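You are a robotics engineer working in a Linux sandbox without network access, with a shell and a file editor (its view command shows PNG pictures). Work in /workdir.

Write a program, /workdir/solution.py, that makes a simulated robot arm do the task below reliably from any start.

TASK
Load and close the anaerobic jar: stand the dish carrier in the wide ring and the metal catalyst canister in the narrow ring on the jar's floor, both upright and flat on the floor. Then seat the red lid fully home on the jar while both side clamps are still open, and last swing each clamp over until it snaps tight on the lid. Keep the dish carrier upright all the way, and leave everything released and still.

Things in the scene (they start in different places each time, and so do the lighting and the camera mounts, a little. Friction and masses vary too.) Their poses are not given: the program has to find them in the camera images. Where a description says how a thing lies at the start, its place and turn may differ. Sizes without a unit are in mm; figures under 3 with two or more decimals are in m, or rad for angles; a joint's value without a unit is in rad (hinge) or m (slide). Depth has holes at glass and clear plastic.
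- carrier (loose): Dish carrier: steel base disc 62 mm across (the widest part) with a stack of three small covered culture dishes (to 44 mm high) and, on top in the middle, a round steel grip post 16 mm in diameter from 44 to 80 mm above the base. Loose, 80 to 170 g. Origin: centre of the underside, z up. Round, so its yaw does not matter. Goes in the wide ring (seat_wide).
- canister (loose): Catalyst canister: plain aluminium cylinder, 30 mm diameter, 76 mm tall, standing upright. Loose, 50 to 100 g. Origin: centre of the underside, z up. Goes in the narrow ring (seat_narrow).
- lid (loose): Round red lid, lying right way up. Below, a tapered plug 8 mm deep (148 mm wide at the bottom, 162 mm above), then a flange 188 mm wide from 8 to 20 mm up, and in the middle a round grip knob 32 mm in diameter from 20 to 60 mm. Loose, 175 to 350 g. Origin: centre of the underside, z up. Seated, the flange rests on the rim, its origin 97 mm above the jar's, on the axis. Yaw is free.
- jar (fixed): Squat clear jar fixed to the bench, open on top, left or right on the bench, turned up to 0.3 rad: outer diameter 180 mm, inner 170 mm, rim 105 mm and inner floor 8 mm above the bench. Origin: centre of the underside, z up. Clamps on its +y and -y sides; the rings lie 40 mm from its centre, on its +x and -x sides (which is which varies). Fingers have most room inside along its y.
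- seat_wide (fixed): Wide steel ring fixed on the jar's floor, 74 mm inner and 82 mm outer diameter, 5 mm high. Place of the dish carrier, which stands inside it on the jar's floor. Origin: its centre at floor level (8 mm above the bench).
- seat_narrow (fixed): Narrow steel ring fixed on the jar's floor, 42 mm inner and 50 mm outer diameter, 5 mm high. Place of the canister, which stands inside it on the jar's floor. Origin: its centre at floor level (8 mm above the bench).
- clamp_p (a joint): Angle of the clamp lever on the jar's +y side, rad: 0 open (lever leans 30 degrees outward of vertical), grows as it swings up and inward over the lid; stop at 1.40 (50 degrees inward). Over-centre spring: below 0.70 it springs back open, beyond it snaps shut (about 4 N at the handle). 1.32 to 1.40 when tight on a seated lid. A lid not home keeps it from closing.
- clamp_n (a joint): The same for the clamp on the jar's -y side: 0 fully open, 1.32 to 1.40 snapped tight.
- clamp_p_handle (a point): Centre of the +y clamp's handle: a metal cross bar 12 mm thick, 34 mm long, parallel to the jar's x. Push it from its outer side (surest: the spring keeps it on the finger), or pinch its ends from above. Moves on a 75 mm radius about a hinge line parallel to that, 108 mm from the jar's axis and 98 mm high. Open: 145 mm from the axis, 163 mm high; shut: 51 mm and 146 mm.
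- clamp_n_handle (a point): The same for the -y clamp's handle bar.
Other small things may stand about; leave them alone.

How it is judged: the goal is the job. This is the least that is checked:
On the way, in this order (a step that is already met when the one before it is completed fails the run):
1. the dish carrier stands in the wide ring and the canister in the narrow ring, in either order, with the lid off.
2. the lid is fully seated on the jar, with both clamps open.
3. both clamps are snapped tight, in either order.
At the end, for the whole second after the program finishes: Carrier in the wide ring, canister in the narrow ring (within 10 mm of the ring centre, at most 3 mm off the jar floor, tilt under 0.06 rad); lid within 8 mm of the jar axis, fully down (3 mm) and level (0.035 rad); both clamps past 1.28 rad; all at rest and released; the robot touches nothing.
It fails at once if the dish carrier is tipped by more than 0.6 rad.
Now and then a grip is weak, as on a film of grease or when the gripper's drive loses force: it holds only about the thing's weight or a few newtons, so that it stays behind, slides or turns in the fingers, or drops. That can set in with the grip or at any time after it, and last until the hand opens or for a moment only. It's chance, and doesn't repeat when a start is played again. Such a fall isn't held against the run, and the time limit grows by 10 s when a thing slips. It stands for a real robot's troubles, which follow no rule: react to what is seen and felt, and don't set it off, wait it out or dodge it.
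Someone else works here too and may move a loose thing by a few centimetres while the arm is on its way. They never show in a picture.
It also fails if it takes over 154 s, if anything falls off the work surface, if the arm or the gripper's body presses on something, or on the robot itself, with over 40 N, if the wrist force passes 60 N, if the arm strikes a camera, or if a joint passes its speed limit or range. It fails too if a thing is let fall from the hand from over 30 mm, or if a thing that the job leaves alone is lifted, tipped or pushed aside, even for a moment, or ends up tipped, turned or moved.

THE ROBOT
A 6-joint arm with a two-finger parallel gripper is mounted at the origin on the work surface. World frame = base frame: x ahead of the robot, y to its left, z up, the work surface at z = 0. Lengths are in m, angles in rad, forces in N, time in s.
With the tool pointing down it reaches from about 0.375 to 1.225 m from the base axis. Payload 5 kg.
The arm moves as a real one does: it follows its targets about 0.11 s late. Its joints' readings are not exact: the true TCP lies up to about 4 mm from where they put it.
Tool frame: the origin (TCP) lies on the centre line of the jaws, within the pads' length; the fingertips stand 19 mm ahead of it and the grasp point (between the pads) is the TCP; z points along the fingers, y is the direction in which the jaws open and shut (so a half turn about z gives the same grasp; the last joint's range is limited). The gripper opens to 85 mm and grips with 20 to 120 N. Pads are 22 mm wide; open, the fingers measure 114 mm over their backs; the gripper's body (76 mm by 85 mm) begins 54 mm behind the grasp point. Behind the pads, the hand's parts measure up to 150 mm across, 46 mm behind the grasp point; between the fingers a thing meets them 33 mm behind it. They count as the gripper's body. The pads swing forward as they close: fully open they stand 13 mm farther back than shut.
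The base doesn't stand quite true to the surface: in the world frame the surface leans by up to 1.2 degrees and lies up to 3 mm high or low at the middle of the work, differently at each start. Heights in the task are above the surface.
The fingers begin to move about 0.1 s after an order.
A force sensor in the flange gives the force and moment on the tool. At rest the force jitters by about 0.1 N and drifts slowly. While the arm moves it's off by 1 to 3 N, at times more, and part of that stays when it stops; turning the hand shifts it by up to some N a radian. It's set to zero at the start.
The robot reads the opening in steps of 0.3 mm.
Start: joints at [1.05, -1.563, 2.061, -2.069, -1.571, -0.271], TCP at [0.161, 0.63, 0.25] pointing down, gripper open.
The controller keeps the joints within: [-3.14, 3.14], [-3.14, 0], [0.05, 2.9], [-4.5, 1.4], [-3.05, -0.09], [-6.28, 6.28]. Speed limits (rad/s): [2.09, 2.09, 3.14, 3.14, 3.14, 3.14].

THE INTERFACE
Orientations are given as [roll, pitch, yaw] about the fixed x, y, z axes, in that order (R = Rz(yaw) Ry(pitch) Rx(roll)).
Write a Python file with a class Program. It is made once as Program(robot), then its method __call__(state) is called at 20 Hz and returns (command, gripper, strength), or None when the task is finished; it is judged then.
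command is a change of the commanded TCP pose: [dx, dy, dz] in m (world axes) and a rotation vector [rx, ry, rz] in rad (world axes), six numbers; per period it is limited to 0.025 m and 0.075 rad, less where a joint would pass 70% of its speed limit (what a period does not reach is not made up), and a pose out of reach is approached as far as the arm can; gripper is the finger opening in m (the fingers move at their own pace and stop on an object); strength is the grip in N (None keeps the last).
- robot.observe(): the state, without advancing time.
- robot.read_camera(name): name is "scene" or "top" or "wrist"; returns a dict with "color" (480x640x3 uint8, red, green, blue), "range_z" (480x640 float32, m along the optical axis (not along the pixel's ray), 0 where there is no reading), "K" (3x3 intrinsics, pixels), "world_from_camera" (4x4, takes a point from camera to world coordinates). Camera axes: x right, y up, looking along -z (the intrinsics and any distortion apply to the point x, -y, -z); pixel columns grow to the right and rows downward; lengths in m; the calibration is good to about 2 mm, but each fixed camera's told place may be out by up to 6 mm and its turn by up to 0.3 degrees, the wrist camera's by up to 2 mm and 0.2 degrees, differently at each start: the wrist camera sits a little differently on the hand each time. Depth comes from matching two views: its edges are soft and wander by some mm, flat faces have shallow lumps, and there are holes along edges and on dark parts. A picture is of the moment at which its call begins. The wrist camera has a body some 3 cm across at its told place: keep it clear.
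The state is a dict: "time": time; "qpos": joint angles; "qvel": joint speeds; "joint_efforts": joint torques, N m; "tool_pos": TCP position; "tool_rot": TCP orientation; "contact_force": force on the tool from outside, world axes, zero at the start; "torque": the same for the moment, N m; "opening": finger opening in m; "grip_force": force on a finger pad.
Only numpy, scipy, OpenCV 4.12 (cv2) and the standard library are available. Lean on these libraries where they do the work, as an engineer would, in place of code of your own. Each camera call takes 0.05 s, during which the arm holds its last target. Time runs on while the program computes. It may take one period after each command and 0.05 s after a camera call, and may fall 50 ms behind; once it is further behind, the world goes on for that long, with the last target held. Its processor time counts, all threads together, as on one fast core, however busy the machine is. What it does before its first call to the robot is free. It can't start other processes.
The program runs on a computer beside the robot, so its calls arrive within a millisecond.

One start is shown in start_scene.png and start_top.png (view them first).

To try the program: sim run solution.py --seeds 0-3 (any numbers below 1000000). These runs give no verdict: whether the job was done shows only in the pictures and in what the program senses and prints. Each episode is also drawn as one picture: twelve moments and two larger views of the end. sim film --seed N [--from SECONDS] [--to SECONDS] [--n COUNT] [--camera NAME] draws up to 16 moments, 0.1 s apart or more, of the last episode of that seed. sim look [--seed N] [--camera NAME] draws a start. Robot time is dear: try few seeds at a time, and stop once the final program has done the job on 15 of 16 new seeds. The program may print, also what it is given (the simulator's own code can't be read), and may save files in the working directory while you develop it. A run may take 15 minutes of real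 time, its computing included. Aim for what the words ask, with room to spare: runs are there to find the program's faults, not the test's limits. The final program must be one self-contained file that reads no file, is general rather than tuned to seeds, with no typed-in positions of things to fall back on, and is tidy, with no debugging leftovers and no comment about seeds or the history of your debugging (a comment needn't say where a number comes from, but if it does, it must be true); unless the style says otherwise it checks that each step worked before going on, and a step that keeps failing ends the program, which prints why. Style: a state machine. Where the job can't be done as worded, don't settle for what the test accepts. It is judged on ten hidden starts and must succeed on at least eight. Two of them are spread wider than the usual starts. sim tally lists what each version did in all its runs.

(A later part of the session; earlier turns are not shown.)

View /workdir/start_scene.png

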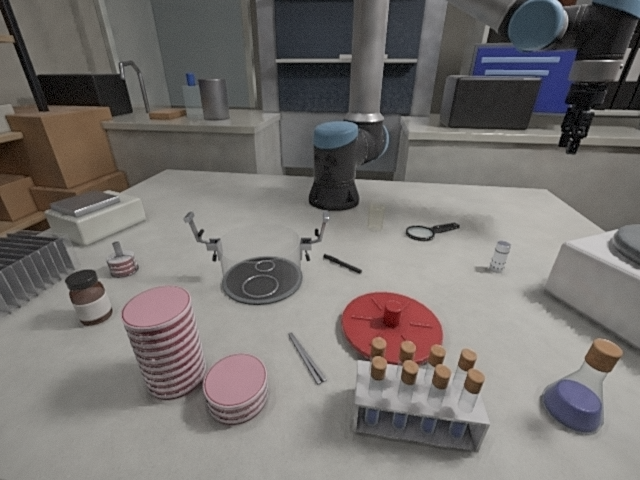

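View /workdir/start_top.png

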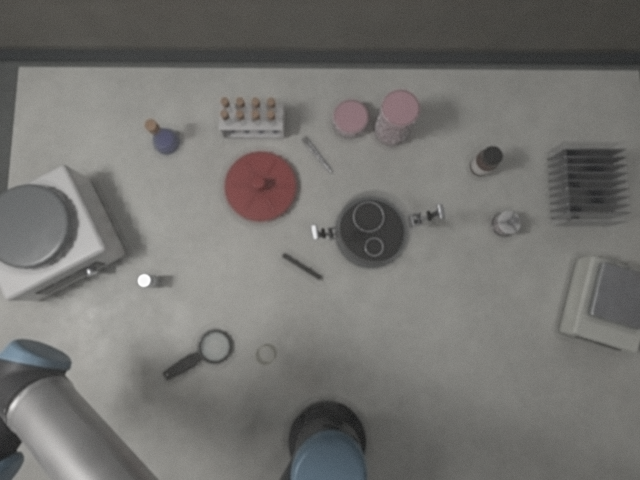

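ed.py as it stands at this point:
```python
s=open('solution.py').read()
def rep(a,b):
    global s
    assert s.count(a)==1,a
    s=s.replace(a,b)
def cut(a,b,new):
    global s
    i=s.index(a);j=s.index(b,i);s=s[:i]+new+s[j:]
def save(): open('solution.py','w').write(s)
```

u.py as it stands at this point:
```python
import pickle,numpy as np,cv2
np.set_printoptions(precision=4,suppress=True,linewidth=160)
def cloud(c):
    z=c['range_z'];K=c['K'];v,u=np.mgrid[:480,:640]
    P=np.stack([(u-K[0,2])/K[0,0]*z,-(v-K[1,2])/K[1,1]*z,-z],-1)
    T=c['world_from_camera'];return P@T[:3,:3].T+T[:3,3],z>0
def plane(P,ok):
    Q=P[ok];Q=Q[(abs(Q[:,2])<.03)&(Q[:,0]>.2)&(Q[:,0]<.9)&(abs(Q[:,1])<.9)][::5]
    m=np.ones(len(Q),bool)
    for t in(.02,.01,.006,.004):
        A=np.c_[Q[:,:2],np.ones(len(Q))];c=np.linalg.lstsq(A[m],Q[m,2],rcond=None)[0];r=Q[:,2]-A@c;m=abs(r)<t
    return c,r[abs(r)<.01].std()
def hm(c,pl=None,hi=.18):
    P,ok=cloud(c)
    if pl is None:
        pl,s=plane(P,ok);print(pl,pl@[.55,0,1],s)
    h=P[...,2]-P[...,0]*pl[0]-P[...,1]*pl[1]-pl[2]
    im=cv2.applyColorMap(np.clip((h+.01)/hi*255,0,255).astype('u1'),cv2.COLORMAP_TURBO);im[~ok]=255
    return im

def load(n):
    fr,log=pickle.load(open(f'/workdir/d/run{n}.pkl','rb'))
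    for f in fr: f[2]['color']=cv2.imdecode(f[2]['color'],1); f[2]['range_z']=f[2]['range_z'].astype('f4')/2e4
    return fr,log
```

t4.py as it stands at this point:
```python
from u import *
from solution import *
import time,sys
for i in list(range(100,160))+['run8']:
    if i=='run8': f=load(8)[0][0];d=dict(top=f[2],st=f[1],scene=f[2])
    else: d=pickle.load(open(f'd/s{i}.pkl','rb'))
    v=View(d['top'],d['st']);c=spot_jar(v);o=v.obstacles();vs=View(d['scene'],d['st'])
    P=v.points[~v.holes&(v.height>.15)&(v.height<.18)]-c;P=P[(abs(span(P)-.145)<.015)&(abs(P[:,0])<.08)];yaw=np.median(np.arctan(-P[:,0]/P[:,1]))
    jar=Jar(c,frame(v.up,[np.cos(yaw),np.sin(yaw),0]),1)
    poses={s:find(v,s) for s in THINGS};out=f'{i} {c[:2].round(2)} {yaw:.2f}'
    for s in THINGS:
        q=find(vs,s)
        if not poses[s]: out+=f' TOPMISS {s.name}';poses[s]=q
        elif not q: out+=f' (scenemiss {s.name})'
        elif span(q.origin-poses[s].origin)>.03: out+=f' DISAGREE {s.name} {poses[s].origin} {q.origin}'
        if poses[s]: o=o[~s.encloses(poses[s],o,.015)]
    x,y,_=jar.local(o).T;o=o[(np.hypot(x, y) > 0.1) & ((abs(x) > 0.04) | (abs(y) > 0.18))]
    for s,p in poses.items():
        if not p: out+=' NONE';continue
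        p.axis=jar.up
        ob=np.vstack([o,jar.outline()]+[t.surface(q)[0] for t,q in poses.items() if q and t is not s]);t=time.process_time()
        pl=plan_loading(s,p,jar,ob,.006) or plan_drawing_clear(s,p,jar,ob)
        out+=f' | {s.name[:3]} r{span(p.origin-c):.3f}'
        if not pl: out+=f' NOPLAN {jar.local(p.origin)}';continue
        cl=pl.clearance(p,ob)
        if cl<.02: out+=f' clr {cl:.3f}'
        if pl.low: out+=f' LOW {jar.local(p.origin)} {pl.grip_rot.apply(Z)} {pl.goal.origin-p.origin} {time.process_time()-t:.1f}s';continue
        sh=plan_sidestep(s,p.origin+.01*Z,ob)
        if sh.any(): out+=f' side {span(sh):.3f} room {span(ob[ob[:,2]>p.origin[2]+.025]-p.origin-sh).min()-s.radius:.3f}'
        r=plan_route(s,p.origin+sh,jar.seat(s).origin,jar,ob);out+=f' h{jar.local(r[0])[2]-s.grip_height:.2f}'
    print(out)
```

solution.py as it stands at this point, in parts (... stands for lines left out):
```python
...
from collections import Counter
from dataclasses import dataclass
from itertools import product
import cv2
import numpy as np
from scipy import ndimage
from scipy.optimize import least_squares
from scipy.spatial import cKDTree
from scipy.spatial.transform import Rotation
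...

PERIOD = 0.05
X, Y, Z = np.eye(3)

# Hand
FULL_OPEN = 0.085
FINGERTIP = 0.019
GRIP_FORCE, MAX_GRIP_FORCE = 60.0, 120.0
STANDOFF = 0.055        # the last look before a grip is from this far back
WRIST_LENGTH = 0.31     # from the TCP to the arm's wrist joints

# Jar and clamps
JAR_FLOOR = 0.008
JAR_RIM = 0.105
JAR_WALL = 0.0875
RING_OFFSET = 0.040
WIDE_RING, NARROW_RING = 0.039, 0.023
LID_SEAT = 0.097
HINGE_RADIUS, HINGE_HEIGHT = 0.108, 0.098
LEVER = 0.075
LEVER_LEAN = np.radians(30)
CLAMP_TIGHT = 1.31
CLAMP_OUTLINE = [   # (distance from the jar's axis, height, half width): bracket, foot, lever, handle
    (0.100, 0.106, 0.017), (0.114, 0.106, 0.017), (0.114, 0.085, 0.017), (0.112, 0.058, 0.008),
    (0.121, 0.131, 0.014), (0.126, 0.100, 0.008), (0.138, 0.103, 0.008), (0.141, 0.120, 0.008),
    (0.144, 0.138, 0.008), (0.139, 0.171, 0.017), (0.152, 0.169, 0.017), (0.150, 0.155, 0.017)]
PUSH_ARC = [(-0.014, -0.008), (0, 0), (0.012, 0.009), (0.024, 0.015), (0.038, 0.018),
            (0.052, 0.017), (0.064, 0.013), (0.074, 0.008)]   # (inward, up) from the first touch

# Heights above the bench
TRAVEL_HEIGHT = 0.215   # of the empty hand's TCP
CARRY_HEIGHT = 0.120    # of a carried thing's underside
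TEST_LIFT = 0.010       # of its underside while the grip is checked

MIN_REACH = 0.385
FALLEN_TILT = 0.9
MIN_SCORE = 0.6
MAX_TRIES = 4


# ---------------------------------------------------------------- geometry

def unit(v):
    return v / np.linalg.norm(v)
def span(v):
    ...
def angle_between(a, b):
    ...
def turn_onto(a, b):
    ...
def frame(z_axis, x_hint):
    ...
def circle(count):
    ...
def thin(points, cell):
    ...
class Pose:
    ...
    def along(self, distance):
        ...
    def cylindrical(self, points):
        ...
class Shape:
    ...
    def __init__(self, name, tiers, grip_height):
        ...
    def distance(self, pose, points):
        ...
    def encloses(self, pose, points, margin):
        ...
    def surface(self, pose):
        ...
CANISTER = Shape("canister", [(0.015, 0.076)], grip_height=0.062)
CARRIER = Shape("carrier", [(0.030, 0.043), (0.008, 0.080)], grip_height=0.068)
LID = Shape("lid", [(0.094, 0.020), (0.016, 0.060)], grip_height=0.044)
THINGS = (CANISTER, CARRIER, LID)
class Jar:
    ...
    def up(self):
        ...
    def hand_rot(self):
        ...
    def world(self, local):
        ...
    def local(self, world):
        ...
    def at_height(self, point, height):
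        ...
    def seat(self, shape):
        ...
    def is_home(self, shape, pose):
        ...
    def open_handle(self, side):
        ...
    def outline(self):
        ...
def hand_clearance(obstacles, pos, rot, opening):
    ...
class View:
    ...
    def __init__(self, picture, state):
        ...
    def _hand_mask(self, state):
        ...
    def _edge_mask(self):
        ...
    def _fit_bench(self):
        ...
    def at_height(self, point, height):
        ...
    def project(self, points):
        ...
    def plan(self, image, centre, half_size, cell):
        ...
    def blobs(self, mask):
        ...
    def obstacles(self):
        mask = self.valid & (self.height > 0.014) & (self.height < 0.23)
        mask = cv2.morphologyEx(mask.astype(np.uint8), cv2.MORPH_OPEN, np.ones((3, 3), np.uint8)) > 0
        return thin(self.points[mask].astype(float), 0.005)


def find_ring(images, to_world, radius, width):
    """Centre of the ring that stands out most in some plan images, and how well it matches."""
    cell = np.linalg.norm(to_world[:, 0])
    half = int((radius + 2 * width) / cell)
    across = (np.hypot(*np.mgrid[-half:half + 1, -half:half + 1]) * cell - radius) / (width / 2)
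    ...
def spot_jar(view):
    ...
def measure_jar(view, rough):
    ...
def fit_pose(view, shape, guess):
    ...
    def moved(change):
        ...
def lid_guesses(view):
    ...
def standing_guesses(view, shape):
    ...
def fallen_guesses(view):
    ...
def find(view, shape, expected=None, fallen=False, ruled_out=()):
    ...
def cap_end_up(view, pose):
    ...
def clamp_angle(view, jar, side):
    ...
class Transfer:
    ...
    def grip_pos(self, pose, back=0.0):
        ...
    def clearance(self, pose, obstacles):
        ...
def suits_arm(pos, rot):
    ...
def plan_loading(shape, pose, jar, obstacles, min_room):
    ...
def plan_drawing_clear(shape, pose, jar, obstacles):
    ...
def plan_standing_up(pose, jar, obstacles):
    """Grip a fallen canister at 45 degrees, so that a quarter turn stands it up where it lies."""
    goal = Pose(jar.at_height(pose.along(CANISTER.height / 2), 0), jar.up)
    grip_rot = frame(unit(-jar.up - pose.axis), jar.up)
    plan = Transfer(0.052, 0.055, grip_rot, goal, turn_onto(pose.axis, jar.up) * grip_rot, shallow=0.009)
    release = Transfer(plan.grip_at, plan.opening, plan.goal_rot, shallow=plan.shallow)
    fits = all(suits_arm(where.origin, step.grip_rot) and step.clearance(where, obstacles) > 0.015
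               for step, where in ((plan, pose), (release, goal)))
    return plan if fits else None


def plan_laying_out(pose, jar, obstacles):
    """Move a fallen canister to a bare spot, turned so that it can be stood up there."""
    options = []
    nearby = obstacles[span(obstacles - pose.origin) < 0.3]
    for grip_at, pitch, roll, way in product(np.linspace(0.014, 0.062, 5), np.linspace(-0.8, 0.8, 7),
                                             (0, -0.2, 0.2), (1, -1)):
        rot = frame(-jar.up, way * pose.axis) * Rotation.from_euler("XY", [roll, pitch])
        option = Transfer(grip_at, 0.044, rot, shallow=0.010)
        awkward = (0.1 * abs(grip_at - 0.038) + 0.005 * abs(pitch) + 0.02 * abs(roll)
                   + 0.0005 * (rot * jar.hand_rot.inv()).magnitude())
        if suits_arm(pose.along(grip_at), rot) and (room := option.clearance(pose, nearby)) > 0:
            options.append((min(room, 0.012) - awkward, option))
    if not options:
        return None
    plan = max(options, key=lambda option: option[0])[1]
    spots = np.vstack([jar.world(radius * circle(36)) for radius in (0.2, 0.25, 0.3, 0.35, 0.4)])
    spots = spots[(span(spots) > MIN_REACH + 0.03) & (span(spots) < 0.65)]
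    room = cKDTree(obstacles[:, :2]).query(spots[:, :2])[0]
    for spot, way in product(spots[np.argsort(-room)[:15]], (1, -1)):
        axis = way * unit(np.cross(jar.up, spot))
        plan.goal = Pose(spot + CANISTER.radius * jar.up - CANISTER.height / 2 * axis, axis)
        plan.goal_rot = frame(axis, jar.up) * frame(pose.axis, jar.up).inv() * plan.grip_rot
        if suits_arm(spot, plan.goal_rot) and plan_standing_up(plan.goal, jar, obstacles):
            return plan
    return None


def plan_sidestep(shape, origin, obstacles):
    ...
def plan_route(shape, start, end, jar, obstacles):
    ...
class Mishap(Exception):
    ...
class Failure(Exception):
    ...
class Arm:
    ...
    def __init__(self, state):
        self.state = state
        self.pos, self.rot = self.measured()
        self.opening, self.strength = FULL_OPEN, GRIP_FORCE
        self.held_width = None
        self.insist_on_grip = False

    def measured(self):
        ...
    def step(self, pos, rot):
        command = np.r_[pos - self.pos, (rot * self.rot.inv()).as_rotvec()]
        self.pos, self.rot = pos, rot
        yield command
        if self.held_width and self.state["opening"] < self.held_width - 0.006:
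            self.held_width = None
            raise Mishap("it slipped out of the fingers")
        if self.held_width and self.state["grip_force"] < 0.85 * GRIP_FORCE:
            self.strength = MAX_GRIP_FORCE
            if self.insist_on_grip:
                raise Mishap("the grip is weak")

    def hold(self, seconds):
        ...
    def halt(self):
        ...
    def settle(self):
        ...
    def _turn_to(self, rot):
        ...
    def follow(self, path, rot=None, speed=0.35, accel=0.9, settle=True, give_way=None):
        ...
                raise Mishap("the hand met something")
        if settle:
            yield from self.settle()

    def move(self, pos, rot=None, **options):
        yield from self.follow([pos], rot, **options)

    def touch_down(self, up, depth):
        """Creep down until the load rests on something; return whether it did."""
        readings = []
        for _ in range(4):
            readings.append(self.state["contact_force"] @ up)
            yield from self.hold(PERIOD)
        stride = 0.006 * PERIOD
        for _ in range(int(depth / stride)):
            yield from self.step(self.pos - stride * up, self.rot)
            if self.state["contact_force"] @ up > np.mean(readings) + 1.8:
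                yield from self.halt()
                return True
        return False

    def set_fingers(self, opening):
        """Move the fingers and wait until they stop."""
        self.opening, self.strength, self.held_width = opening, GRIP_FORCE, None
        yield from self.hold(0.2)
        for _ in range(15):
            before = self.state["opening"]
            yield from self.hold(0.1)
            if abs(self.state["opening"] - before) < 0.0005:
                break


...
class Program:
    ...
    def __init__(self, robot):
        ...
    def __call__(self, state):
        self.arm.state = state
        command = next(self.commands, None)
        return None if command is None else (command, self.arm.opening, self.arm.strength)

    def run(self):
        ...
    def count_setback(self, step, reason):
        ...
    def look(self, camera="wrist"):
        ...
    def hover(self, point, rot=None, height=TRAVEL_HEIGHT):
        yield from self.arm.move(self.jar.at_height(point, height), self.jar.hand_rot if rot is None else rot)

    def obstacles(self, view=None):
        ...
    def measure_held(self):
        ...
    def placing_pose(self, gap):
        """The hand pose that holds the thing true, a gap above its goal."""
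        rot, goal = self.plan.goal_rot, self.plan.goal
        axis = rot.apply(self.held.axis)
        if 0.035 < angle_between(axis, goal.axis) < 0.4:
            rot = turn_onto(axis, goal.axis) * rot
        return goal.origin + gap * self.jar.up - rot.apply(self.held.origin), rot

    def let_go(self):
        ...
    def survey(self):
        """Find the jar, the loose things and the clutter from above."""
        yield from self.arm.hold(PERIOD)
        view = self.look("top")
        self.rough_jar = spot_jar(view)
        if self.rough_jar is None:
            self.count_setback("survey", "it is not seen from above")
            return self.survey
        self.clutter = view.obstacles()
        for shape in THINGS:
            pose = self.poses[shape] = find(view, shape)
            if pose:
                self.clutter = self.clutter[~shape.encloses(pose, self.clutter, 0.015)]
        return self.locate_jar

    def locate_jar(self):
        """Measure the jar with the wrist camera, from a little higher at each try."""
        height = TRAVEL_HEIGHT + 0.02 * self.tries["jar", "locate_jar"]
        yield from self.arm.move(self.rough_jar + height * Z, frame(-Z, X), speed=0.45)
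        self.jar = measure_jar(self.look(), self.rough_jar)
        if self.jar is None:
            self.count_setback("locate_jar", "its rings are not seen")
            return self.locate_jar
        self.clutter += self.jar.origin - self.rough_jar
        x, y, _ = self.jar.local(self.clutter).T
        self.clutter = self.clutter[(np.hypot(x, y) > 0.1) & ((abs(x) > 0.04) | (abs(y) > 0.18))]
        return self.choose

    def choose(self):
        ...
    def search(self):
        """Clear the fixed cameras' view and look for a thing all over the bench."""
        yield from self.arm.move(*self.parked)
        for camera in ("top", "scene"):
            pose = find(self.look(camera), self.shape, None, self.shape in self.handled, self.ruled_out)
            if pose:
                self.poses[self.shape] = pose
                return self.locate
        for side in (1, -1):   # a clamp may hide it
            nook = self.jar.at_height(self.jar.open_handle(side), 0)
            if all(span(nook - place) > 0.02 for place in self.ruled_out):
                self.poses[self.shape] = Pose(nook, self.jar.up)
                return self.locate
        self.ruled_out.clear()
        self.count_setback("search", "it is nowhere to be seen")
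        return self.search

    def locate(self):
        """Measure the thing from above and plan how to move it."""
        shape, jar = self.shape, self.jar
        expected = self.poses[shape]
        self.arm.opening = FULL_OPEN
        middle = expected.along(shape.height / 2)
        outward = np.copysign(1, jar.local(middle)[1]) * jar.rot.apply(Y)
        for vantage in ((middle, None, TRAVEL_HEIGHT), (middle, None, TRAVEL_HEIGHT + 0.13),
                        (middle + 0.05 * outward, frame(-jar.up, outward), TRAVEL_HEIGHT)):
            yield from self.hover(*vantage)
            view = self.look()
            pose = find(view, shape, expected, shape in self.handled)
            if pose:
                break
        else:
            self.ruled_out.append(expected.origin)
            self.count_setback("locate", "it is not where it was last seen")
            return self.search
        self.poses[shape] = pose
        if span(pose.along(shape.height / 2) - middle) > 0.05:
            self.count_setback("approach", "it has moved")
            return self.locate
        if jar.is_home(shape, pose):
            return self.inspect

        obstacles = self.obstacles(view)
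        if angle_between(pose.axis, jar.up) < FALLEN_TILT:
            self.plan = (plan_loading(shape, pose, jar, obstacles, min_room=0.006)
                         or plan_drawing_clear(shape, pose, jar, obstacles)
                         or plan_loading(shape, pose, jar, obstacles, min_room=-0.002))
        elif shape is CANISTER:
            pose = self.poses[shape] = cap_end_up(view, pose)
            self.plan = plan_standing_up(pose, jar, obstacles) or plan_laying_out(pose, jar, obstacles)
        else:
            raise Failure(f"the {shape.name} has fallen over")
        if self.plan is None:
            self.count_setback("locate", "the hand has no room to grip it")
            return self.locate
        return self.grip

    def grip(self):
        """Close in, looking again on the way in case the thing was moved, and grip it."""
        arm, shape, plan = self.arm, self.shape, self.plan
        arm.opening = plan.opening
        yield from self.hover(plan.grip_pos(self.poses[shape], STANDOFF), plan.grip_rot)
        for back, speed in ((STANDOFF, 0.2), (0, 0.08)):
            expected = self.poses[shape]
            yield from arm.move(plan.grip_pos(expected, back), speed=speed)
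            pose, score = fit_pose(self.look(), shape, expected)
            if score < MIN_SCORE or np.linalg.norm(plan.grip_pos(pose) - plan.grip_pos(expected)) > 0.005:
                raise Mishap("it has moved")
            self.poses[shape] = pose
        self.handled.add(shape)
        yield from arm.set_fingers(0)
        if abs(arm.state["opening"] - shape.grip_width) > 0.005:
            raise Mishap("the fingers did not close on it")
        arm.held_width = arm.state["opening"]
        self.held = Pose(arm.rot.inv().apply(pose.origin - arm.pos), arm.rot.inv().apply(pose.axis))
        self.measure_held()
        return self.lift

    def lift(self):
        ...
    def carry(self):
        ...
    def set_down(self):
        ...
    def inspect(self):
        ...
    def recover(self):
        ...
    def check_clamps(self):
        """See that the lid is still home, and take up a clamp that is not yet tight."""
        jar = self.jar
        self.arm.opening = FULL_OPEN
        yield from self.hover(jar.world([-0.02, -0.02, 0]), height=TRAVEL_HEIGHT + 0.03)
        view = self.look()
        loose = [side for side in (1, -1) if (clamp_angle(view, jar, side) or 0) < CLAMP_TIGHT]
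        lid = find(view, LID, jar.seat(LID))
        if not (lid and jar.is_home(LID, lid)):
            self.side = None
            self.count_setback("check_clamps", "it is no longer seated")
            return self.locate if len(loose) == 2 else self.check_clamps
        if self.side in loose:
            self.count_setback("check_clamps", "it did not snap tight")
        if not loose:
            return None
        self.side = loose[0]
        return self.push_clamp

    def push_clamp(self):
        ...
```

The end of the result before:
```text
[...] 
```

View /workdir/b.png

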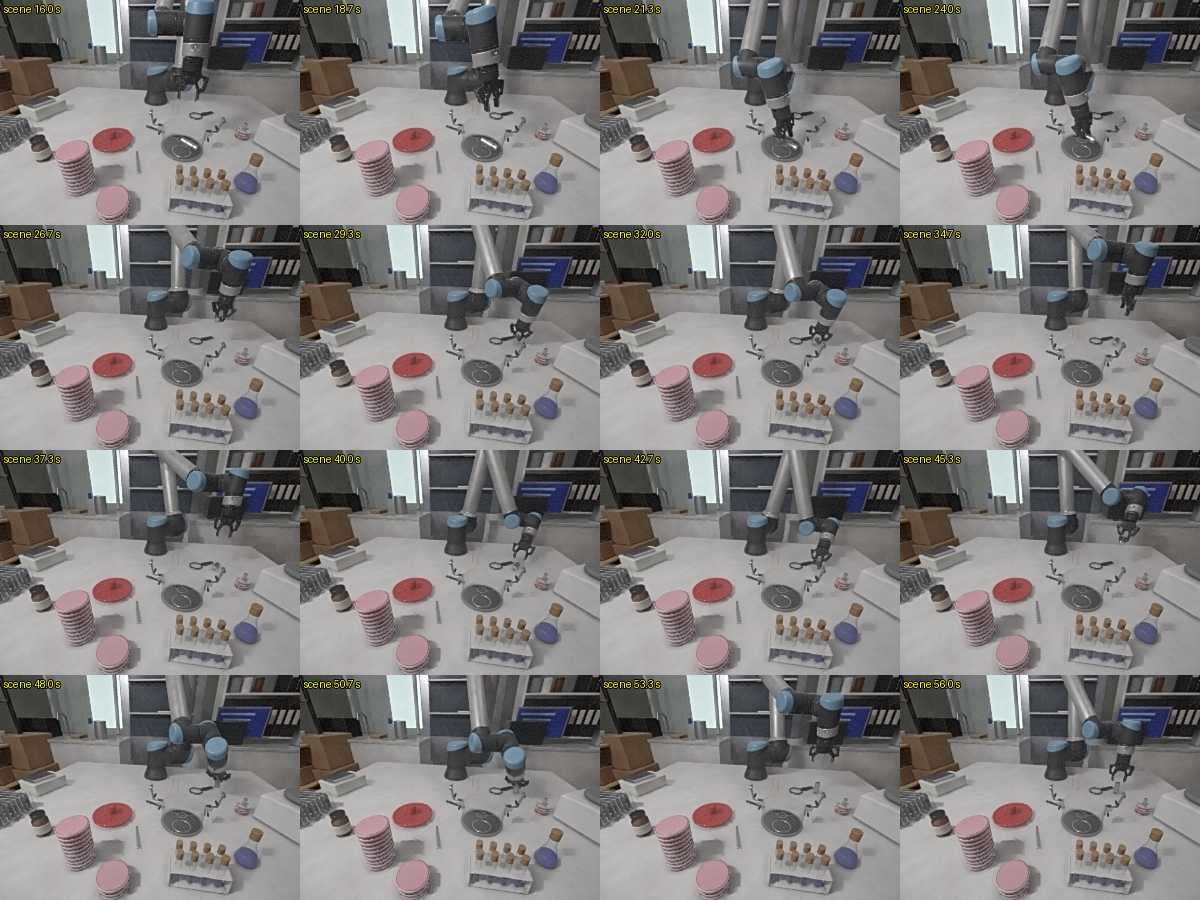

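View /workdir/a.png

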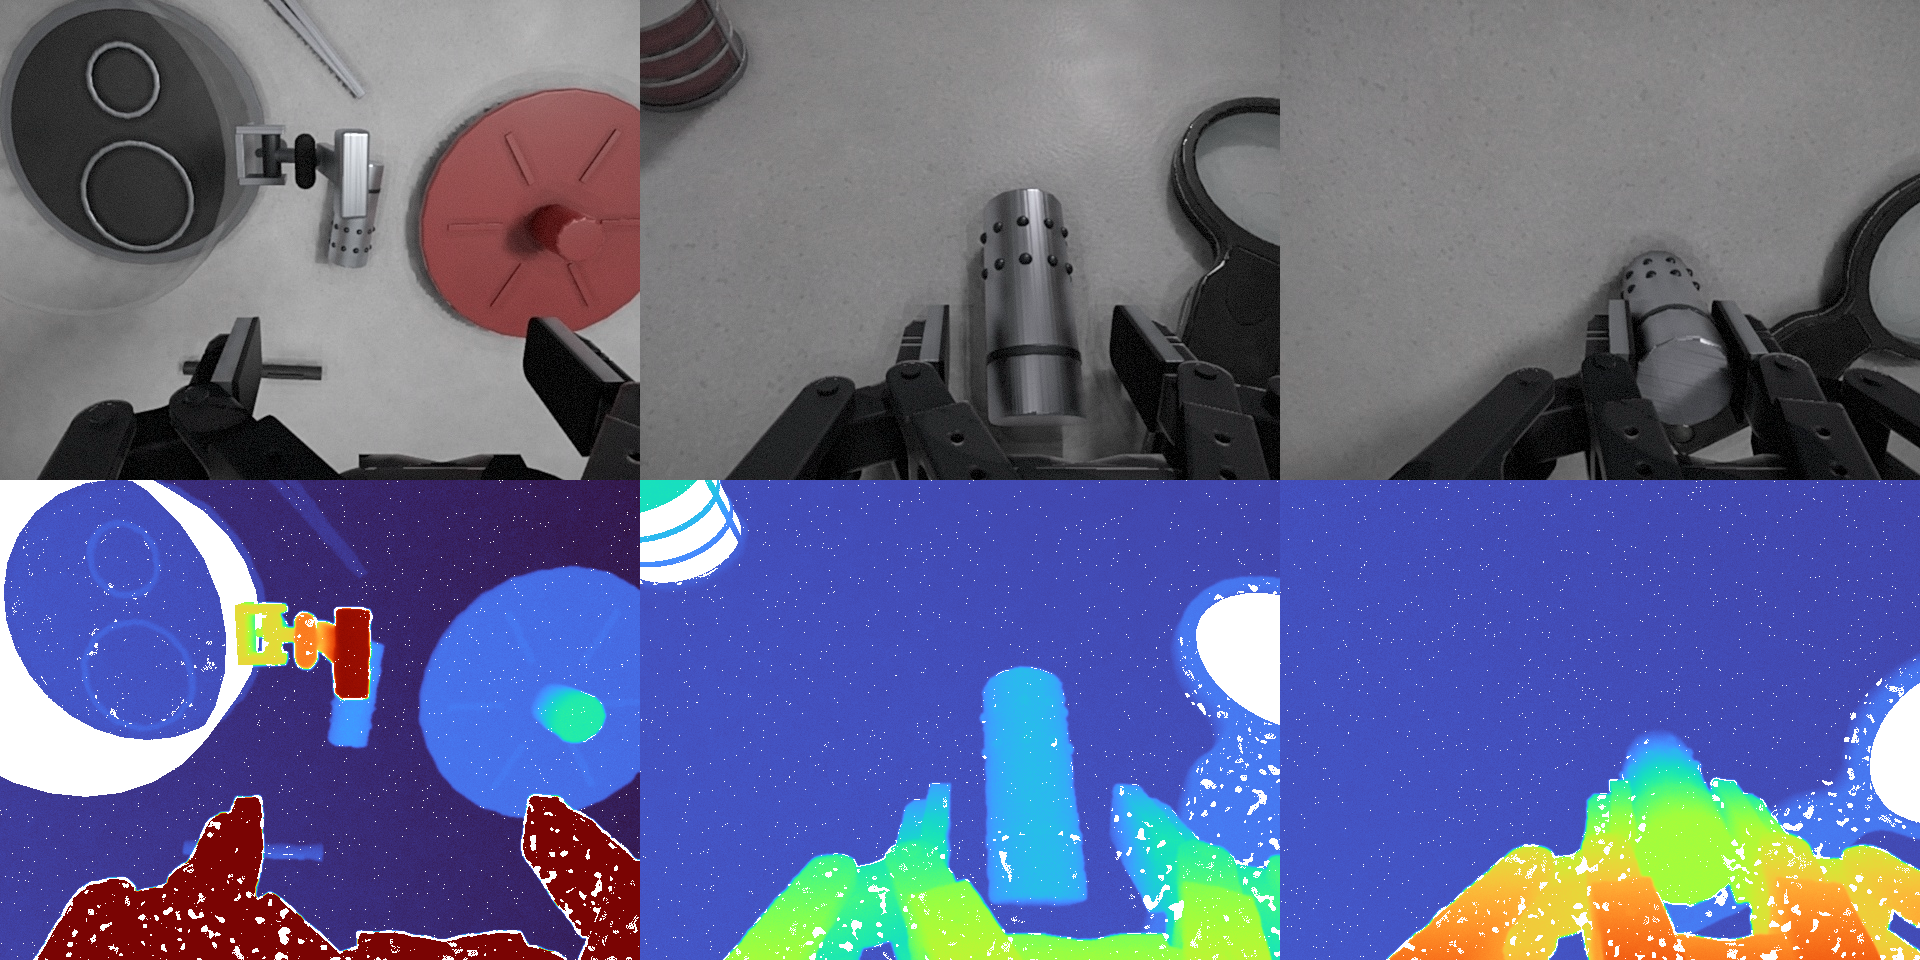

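```bash
cd /workdir; python3 - <<'E'
from ed import *
rep('''        if self.held_width and self.state["grip_force"] < 0.85 * GRIP_FORCE:
            self.strength = MAX_GRIP_FORCE
            if self.insist_on_grip:
                raise Mishap("the grip is weak")
''','''        if self.insist_on_grip and self.state["grip_force"] < 0.85 * GRIP_FORCE:
            raise Mishap("the grip is weak")
''')
rep("GRIP_FORCE, MAX_GRIP_FORCE = 60.0, 120.0\n","GRIP_FORCE = 60.0\n")
rep("        self.opening, self.strength = FULL_OPEN, GRIP_FORCE\n","        self.opening = FULL_OPEN\n")
rep("self.opening, self.strength, self.held_width = opening, GRIP_FORCE, None","self.opening, self.held_width = opening, None")
rep("self.arm.opening, self.arm.strength)","self.arm.opening, GRIP_FORCE)")
rep("np.linspace(-0.8, 0.8, 7)","np.linspace(-0.8, 0.8, 9)")
rep("MAX_TRIES = 4","MAX_TRIES = 5")
rep("goal.axis) < 0.4:","goal.axis) < 0.2:")
rep("Pose(jar.at_height(pose.along(CANISTER.height / 2), 0), jar.up)","Pose(pose.along(CANISTER.height / 2) - CANISTER.radius * jar.up, jar.up)")
rep('''        return thin(self.points[mask].astype(float), 0.005)
''','''        return thin(self.points[mask].astype(float), 0.005)

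    def flat_things(self):
        """Points at bench level on dark things too flat to stand out in depth."""
        brightness = self.color.max(-1)
        mask = self.valid & (abs(self.height) < 0.014) & (brightness < 0.45 * cv2.medianBlur(brightness, 41))
        return thin(self.points[mask] - self.height[mask, None] * self.up, 0.005)
''')
rep("self.clutter = view.obstacles()","self.clutter = np.vstack([view.obstacles(), view.flat_things()])")
rep("rests on something; return whether it did.","rests on something, by no more than depth.")
rep("                return True\n        return False\n","                return\n")
rep('''    def touch_down(''','''    def travel(self, pos, rot):
        """Cross the bench, bending the path away from the arm's base."""
        path = np.linspace(self.pos, pos, 20)
        nearest = min(MIN_REACH + 0.04, span(self.pos), span(pos))
        path[:, :2] *= np.maximum(nearest / span(path), 1)[:, None]
        yield from self.follow(path, rot, speed=0.4)

    def touch_down(''')
rep("self.arm.move(self.jar.at_height(point, height)","self.arm.travel(self.jar.at_height(point, height)")
rep("self.arm.move(self.rough_jar + height * Z, frame(-Z, X), speed=0.45)","self.arm.travel(self.rough_jar + height * Z, frame(-Z, X))")
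rep("self.arm.move(*self.parked)","self.arm.travel(*self.parked)")
rep('''            self.poses[shape] = pose
        return self.choose
''','''            self.poses[shape] = pose
            off_centre, height = self.jar.seat(shape).cylindrical(pose.origin)
            print(f"{shape.name} seated: {1000 * off_centre:.1f} mm off centre, {1000 * height:+.1f} mm in height")
        return self.choose
''')
rep('''        loose = [side for side in (1, -1) if (clamp_angle(view, jar, side) or 0) < CLAMP_TIGHT]
''','''        angles = {side: clamp_angle(view, jar, side) for side in (1, -1)}
        loose = [side for side, angle in angles.items() if angle is None or angle < CLAMP_TIGHT]
''')
rep('''        if not loose:
''','''        if not loose:
            print(f"clamps tight: {angles[1]:.2f} and {angles[-1]:.2f} rad")
''')
rep("MIN_REACH = 0.385\nFALLEN_TILT = 0.9\nMIN_SCORE = 0.6\nMAX_TRIES = 5","""MIN_REACH = 0.385       # of the TCP from the base axis
FALLEN_TILT = 0.9       # a thing tilted further lies on its side
MIN_SCORE = 0.6         # of a fit that is believed
MAX_TRIES = 5           # of any one step""")
save()
E
cat > t5.py <<'E'
from u import *
from solution import *
fr,log=load(102);V=[View(f[2],f[1]) for f in (fr[0],fr[1],fr[-1])]
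j=measure_jar(V[1],fr[1][1]['tool_pos']);v=V[2]
p=cap_end_up(v,find(v,CANISTER,Pose(np.array([.491,-.062,.011]),unit(np.array([.072,-.02,0]))),True));o=v.obstacles();o=np.vstack([o[~CANISTER.encloses(p,o,.008)],j.outline()])
pl=plan_laying_out(p,j,o);print(p,pl and (pl.grip_at,pl.grip_rot.apply(Z),pl.clearance(p,o)))
im=V[0].color[...,::-1].copy();im[V[0].project(V[0].obstacles())[0]]=(0,255,0);im[V[0].project(V[0].flat_things())[0]]=(0,0,255);cv2.imwrite('a.png',cv2.resize(im,None,fx=1.5,fy=1.5))
E
python3 t5.py; sed -i 's/o=v.obstacles();/o=np.vstack([v.obstacles(),v.flat_things()]);/' t4.py; python3 t4.py | grep -E "LOW|NOPLAN|MISS|DISAG"; sed -n '/^# -.* state machine/,$p' solution.py; awk 'length>120' solution.py
```

View /workdir/a.png

```text
Pose(origin=array([ 0.4907, -0.0617,  0.0107]), axis=array([ 0.9648, -0.263 , -0.0039])) (np.float64(0.026000000000000002), array([ 0.1863, -0.0388, -0.9817]), np.float64(0.011032108346681342))
119 [0.49 0.17] -0.21 (scenemiss carrier) | can r0.163 clr 0.016 LOW [-0.0528  0.1543 -0.0011] [ 0.1614 -0.2389 -0.9575] [-0.0153  0.0476  0.0005] 0.2s | car r0.451 h0.12 | lid r0.332 h0.12
135 [0.59 0.17] 0.29 (scenemiss carrier) | can r0.719 h0.12 | car r0.151 clr 0.015 LOW [-0.0573  0.1394  0.0002] [ 0.2815 -0.0869 -0.9556] [-0.05   -0.0016  0.0004] 0.2s | lid r0.448 h0.12
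140 [0.48 0.13] -0.17 | can r0.176 clr 0.014 LOW [ 0.0495  0.1689 -0.0012] [-0.2801 -0.1096 -0.9537] [ 0.0207  0.0455 -0.0004] 0.2s | car r0.491 h0.12 | lid r0.292 h0.12
150 [0.54 0.18] -0.11 | can r0.175 clr 0.014 LOW [-0.0475  0.1684  0.0005] [ 0.2945 -0.0508 -0.9543] [-0.0075  0.0494 -0.0009] 0.2s | car r0.594 h0.12 | lid r0.304 h0.15
run8 [0.45 0.27] 0.17 | can r0.150 clr 0.013 LOW [ 0.0514  0.1404 -0.001 ] [-0.2344 -0.1906 -0.9533] [ 0.0493  0.0085 -0.0004] 0.2s | car r0.624 h0.12 | lid r0.395 h0.12
# ----------------------------------------------------------- state machine

class Program:
    """survey -> locate_jar -> choose -> (locate -> grip -> lift -> carry -> set_down -> inspect
    -> choose, for each thing) -> check_clamps <-> push_clamp. A mishap leads to recover, and a
    thing that is not where it was last seen to search."""

    def __init__(self, robot):
        self.robot = robot
        self.arm = Arm(robot.observe())
        self.parked = self.arm.measured()
        self.jar = self.rough_jar = None
        self.clutter = None     # points on everything that is to be left alone
        self.poses = {}         # where each thing was last seen
        self.handled = set()
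        self.ruled_out = []     # places where a closer look found nothing
        self.shape = None       # the thing being worked on
        self.side = None        # the clamp being worked on
        self.plan = None
        self.held = None        # pose of the gripped thing in the tool frame
        self.tries = Counter()
        self.commands = self.run()

    def __call__(self, state):
        self.arm.state = state
        command = next(self.commands, None)
        return None if command is None else (command, self.arm.opening, GRIP_FORCE)

    def run(self):
        state = self.survey
        try:
            while state:
                try:
                    state = yield from state()
                except Mishap as mishap:
                    self.count_setback(state.__name__, mishap)
                    state = self.recover
            print("Done: the jar is loaded, its lid is seated and both clamps are tight.")
        except Failure as failure:
            print(f"Stopped: {failure}.")

    # Helpers

    def count_setback(self, step, reason):
        subject = "clamp" if self.side else self.shape.name if self.shape else "jar"
        print(f"{subject}, {step}: {reason}")
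        self.tries[subject, step] += 1
        if self.tries[subject, step] >= MAX_TRIES:
            raise Failure(f"{step} keeps failing for the {subject}: {reason}")

    def look(self, camera="wrist"):
        return View(self.robot.read_camera(camera), self.arm.state)

    def hover(self, point, rot=None, height=TRAVEL_HEIGHT):
        yield from self.arm.travel(self.jar.at_height(point, height), self.jar.hand_rot if rot is None else rot)

    def obstacles(self, view=None):
        """Points on everything but the thing being worked on."""
        seen = self.clutter if view is None else np.vstack([self.clutter, view.obstacles()])
        seen = seen[~self.shape.encloses(self.poses[self.shape], seen, 0.008)]
        others = [shape.surface(pose)[0] for shape, pose in self.poses.items() if pose and shape is not self.shape]
        return np.vstack([seen, self.jar.outline(), *others])

    def measure_held(self):
        """Update the gripped thing's pose in the hand; return whether it has moved there."""
        pos, rot = self.arm.measured()
        expected = Pose(pos + rot.apply(self.held.origin), rot.apply(self.held.axis))
        view = self.look()
        for slide in (0, 0.012, 0.024):
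            pose, score = fit_pose(view, self.shape, Pose(expected.origin - slide * self.jar.up, expected.axis))
            pose, score = fit_pose(view, self.shape, pose)
            if score > MIN_SCORE:
                self.held = Pose(rot.inv().apply(pose.origin - pos), rot.inv().apply(pose.axis))
                return (np.linalg.norm(pose.origin - expected.origin) > 0.003
                        or angle_between(pose.axis, expected.axis) > 0.06)
        raise Mishap("it is not seen between the fingers")

    def placing_pose(self, gap):
        """The hand pose that holds the thing true, a gap above its goal."""
        rot, goal = self.plan.goal_rot, self.plan.goal
        axis = rot.apply(self.held.axis)
        if 0.035 < angle_between(axis, goal.axis) < 0.2:
            rot = turn_onto(axis, goal.axis) * rot
        return goal.origin + gap * self.jar.up - rot.apply(self.held.origin), rot

    def let_go(self):
        arm = self.arm
        yield from arm.set_fingers(self.shape.grip_width + 0.015)
        self.held = None
        back = arm.pos - STANDOFF * arm.rot.apply(Z)
        height = max(TRAVEL_HEIGHT, self.jar.local(back)[2])
        yield from arm.follow([back, self.jar.at_height(back, height)], speed=0.25, settle=False)

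    # States

    def survey(self):
        """Find the jar, the loose things and the clutter from above."""
        yield from self.arm.hold(PERIOD)
        view = self.look("top")
        self.rough_jar = spot_jar(view)
        if self.rough_jar is None:
            self.count_setback("survey", "it is not seen from above")
            return self.survey
        self.clutter = np.vstack([view.obstacles(), view.flat_things()])
        for shape in THINGS:
            pose = self.poses[shape] = find(view, shape)
            if pose:
                self.clutter = self.clutter[~shape.encloses(pose, self.clutter, 0.015)]
        return self.locate_jar

    def locate_jar(self):
        """Measure the jar with the wrist camera, from a little higher at each try."""
        height = TRAVEL_HEIGHT + 0.02 * self.tries["jar", "locate_jar"]
        yield from self.arm.travel(self.rough_jar + height * Z, frame(-Z, X))
        self.jar = measure_jar(self.look(), self.rough_jar)
        if self.jar is None:
            self.count_setback("locate_jar", "its rings are not seen")
            return self.locate_jar
        self.clutter += self.jar.origin - self.rough_jar
        x, y, _ = self.jar.local(self.clutter).T
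        self.clutter = self.clutter[(np.hypot(x, y) > 0.1) & ((abs(x) > 0.04) | (abs(y) > 0.18))]
        return self.choose

    def choose(self):
        """Take up the first thing that is not yet home, or else the clamps."""
        yield from ()
        for shape in THINGS:
            pose = self.poses[shape]
            if not (pose and self.jar.is_home(shape, pose)):
                self.shape = shape
                return self.locate if pose else self.search
        return self.check_clamps

    def search(self):
        """Clear the fixed cameras' view and look for a thing all over the bench."""
        yield from self.arm.travel(*self.parked)
        for camera in ("top", "scene"):
            pose = find(self.look(camera), self.shape, None, self.shape in self.handled, self.ruled_out)
            if pose:
                self.poses[self.shape] = pose
                return self.locate
        for side in (1, -1):   # a clamp may hide it
            nook = self.jar.at_height(self.jar.open_handle(side), 0)
            if all(span(nook - place) > 0.02 for place in self.ruled_out):
                self.poses[self.shape] = Pose(nook, self.jar.up)
                return self.locate
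        self.ruled_out.clear()
        self.count_setback("search", "it is nowhere to be seen")
        return self.search

    def locate(self):
        """Measure the thing from above and plan how to move it."""
        shape, jar = self.shape, self.jar
        expected = self.poses[shape]
        self.arm.opening = FULL_OPEN
        middle = expected.along(shape.height / 2)
        outward = np.copysign(1, jar.local(middle)[1]) * jar.rot.apply(Y)
        for vantage in ((middle, None, TRAVEL_HEIGHT), (middle, None, TRAVEL_HEIGHT + 0.13),
                        (middle + 0.05 * outward, frame(-jar.up, outward), TRAVEL_HEIGHT)):
            yield from self.hover(*vantage)
            view = self.look()
            pose = find(view, shape, expected, shape in self.handled)
            if pose:
                break
        else:
            self.ruled_out.append(expected.origin)
            self.count_setback("locate", "it is not where it was last seen")
            return self.search
        self.poses[shape] = pose
        if span(pose.along(shape.height / 2) - middle) > 0.05:
            self.count_setback("approach", "it has moved")
            return self.locate
        if jar.is_home(shape, pose):
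            return self.inspect

        obstacles = self.obstacles(view)
        if angle_between(pose.axis, jar.up) < FALLEN_TILT:
            self.plan = (plan_loading(shape, pose, jar, obstacles, min_room=0.006)
                         or plan_drawing_clear(shape, pose, jar, obstacles)
                         or plan_loading(shape, pose, jar, obstacles, min_room=-0.002))
        elif shape is CANISTER:
            pose = self.poses[shape] = cap_end_up(view, pose)
            self.plan = plan_standing_up(pose, jar, obstacles) or plan_laying_out(pose, jar, obstacles)
        else:
            raise Failure(f"the {shape.name} has fallen over")
        if self.plan is None:
            self.count_setback("locate", "the hand has no room to grip it")
            return self.locate
        return self.grip

    def grip(self):
        """Close in, looking again on the way in case the thing was moved, and grip it."""
        arm, shape, plan = self.arm, self.shape, self.plan
        arm.opening = plan.opening
        yield from self.hover(plan.grip_pos(self.poses[shape], STANDOFF), plan.grip_rot)
        for back, speed in ((STANDOFF, 0.2), (0, 0.08)):
            expected = self.poses[shape]
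            yield from arm.move(plan.grip_pos(expected, back), speed=speed)
            pose, score = fit_pose(self.look(), shape, expected)
            if score < MIN_SCORE or np.linalg.norm(plan.grip_pos(pose) - plan.grip_pos(expected)) > 0.005:
                raise Mishap("it has moved")
            self.poses[shape] = pose
        self.handled.add(shape)
        yield from arm.set_fingers(0)
        if abs(arm.state["opening"] - shape.grip_width) > 0.005:
            raise Mishap("the fingers did not close on it")
        arm.held_width = arm.state["opening"]
        self.held = Pose(arm.rot.inv().apply(pose.origin - arm.pos), arm.rot.inv().apply(pose.axis))
        self.measure_held()
        return self.lift

    def lift(self):
        """Raise the thing a little and see that it came along."""
        arm = self.arm
        arm.insist_on_grip = True
        yield from arm.move(arm.pos + TEST_LIFT * self.jar.up, accel=0.3)
        if self.measure_held():
            raise Mishap("it slides in the fingers")
        if self.plan.low:
            arm.insist_on_grip = False
            yield from arm.move(*self.placing_pose(TEST_LIFT), speed=0.08)
            return self.set_down
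        if self.shape is CANISTER:   # it is narrower than the hand, so it leaves the way the hand came
            shift = -STANDOFF * (arm.rot.apply(Z) + self.jar.up) * [1, 1, 0]
        else:
            shift = plan_sidestep(self.shape, arm.pos + arm.rot.apply(self.held.origin), self.obstacles())
        if span(shift) > 0.003:
            yield from arm.move(arm.pos + shift, speed=0.08, settle=False)
            self.poses[self.shape] = Pose(self.poses[self.shape].origin + shift, self.poses[self.shape].axis)
        return self.carry

    def carry(self):
        """Take the thing over its goal."""
        arm = self.arm
        end, rot = self.placing_pose(0)
        route = plan_route(self.shape, arm.pos, end, self.jar, self.obstacles())
        yield from arm.move(route[0], speed=0.25)
        if self.measure_held():
            raise Mishap("it slides in the fingers")
        arm.insist_on_grip = False   # from here on the goal is the safest place to put it down
        yield from arm.follow(route, rot, speed=0.3)
        self.measure_held()
        yield from arm.move(*self.placing_pose(0.025), speed=0.15)
        return self.set_down

    def set_down(self):
        """Lower the thing until it is felt to rest, and let go."""
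        arm = self.arm
        self.measure_held()
        yield from arm.move(*self.placing_pose(0.006), speed=0.05)
        yield from arm.touch_down(self.jar.up, 0.011)
        self.poses[self.shape] = self.plan.goal
        yield from self.let_go()
        return self.inspect if self.jar.is_home(self.shape, self.plan.goal) else self.locate

    def inspect(self):
        """See from above the jar where the things put there really are."""
        self.arm.opening = FULL_OPEN
        yield from self.hover(self.jar.origin)
        view = self.look()
        for shape in [LID] if self.shape is LID else [s for s in (CANISTER, CARRIER) if s in self.handled]:
            pose = find(view, shape, self.poses[shape], fallen=True)
            if not (pose and self.jar.is_home(shape, pose)):
                self.shape = shape
                self.count_setback("inspect", "it is not seated")
                return self.locate
            self.poses[shape] = pose
            off_centre, height = self.jar.seat(shape).cylindrical(pose.origin)
            print(f"{shape.name} seated: {1000 * off_centre:.1f} mm off centre, {1000 * height:+.1f} mm in height")
        return self.choose

    def recover(self):
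        """Put down whatever is still in the hand, back away and look afresh."""
        arm, jar = self.arm, self.jar
        arm.insist_on_grip = False
        yield from arm.settle()
        if self.held:
            origin = arm.pos + arm.rot.apply(self.held.origin)
            if arm.held_width:
                rest = min(self.poses[self.shape], self.plan.goal, key=lambda pose: span(pose.origin - origin))
                gap = (origin - rest.origin) @ jar.up
                if gap > 0.003:
                    yield from arm.move(arm.pos + rest.origin + gap * jar.up - origin, speed=0.1, settle=False)
                    yield from arm.move(arm.pos - (gap - 0.003) * jar.up, speed=0.12)
                    yield from arm.touch_down(jar.up, 0.006)
                self.poses[self.shape] = rest
            elif span(self.poses[self.shape].origin - origin) > 0.01:
                self.poses[self.shape] = Pose(jar.at_height(origin, 0), jar.up)
        yield from self.let_go() if self.side is None else arm.move(jar.at_height(arm.pos, TRAVEL_HEIGHT))
        return self.locate if self.side is None else self.check_clamps

    def check_clamps(self):
        """See that the lid is still home, and take up a clamp that is not yet tight."""
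        jar = self.jar
        self.arm.opening = FULL_OPEN
        yield from self.hover(jar.world([-0.02, -0.02, 0]), height=TRAVEL_HEIGHT + 0.03)
        view = self.look()
        angles = {side: clamp_angle(view, jar, side) for side in (1, -1)}
        loose = [side for side, angle in angles.items() if angle is None or angle < CLAMP_TIGHT]
        lid = find(view, LID, jar.seat(LID))
        if not (lid and jar.is_home(LID, lid)):
            self.side = None
            self.count_setback("check_clamps", "it is no longer seated")
            return self.locate if len(loose) == 2 else self.check_clamps
        if self.side in loose:
            self.count_setback("check_clamps", "it did not snap tight")
        if not loose:
            print(f"clamps tight: {angles[1]:.2f} and {angles[-1]:.2f} rad")
            return None
        self.side = loose[0]
        return self.push_clamp

    def push_clamp(self):
        """Push a handle along its arc with the back of the shut fingers, well past its dead centre."""
        arm, jar = self.arm, self.jar
        outward = self.side * jar.rot.apply(Y)
        touch = jar.open_handle(self.side) + 0.019 * outward + (FINGERTIP - 0.012) * jar.up
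        # The handle's outer face rises faster than its centre; a finger that lags behind wedges it.
        arc = [touch - inward * outward + rise * jar.up for inward, rise in PUSH_ARC]
        arm.opening = 0
        yield from self.hover(arc[0])
        yield from arm.move(arc[0], speed=0.1)
        yield from arm.follow(arc, speed=0.06, give_way=jar.up)
        yield from arm.move(jar.at_height(arm.pos, TRAVEL_HEIGHT), settle=False)
        return self.check_clamps
```

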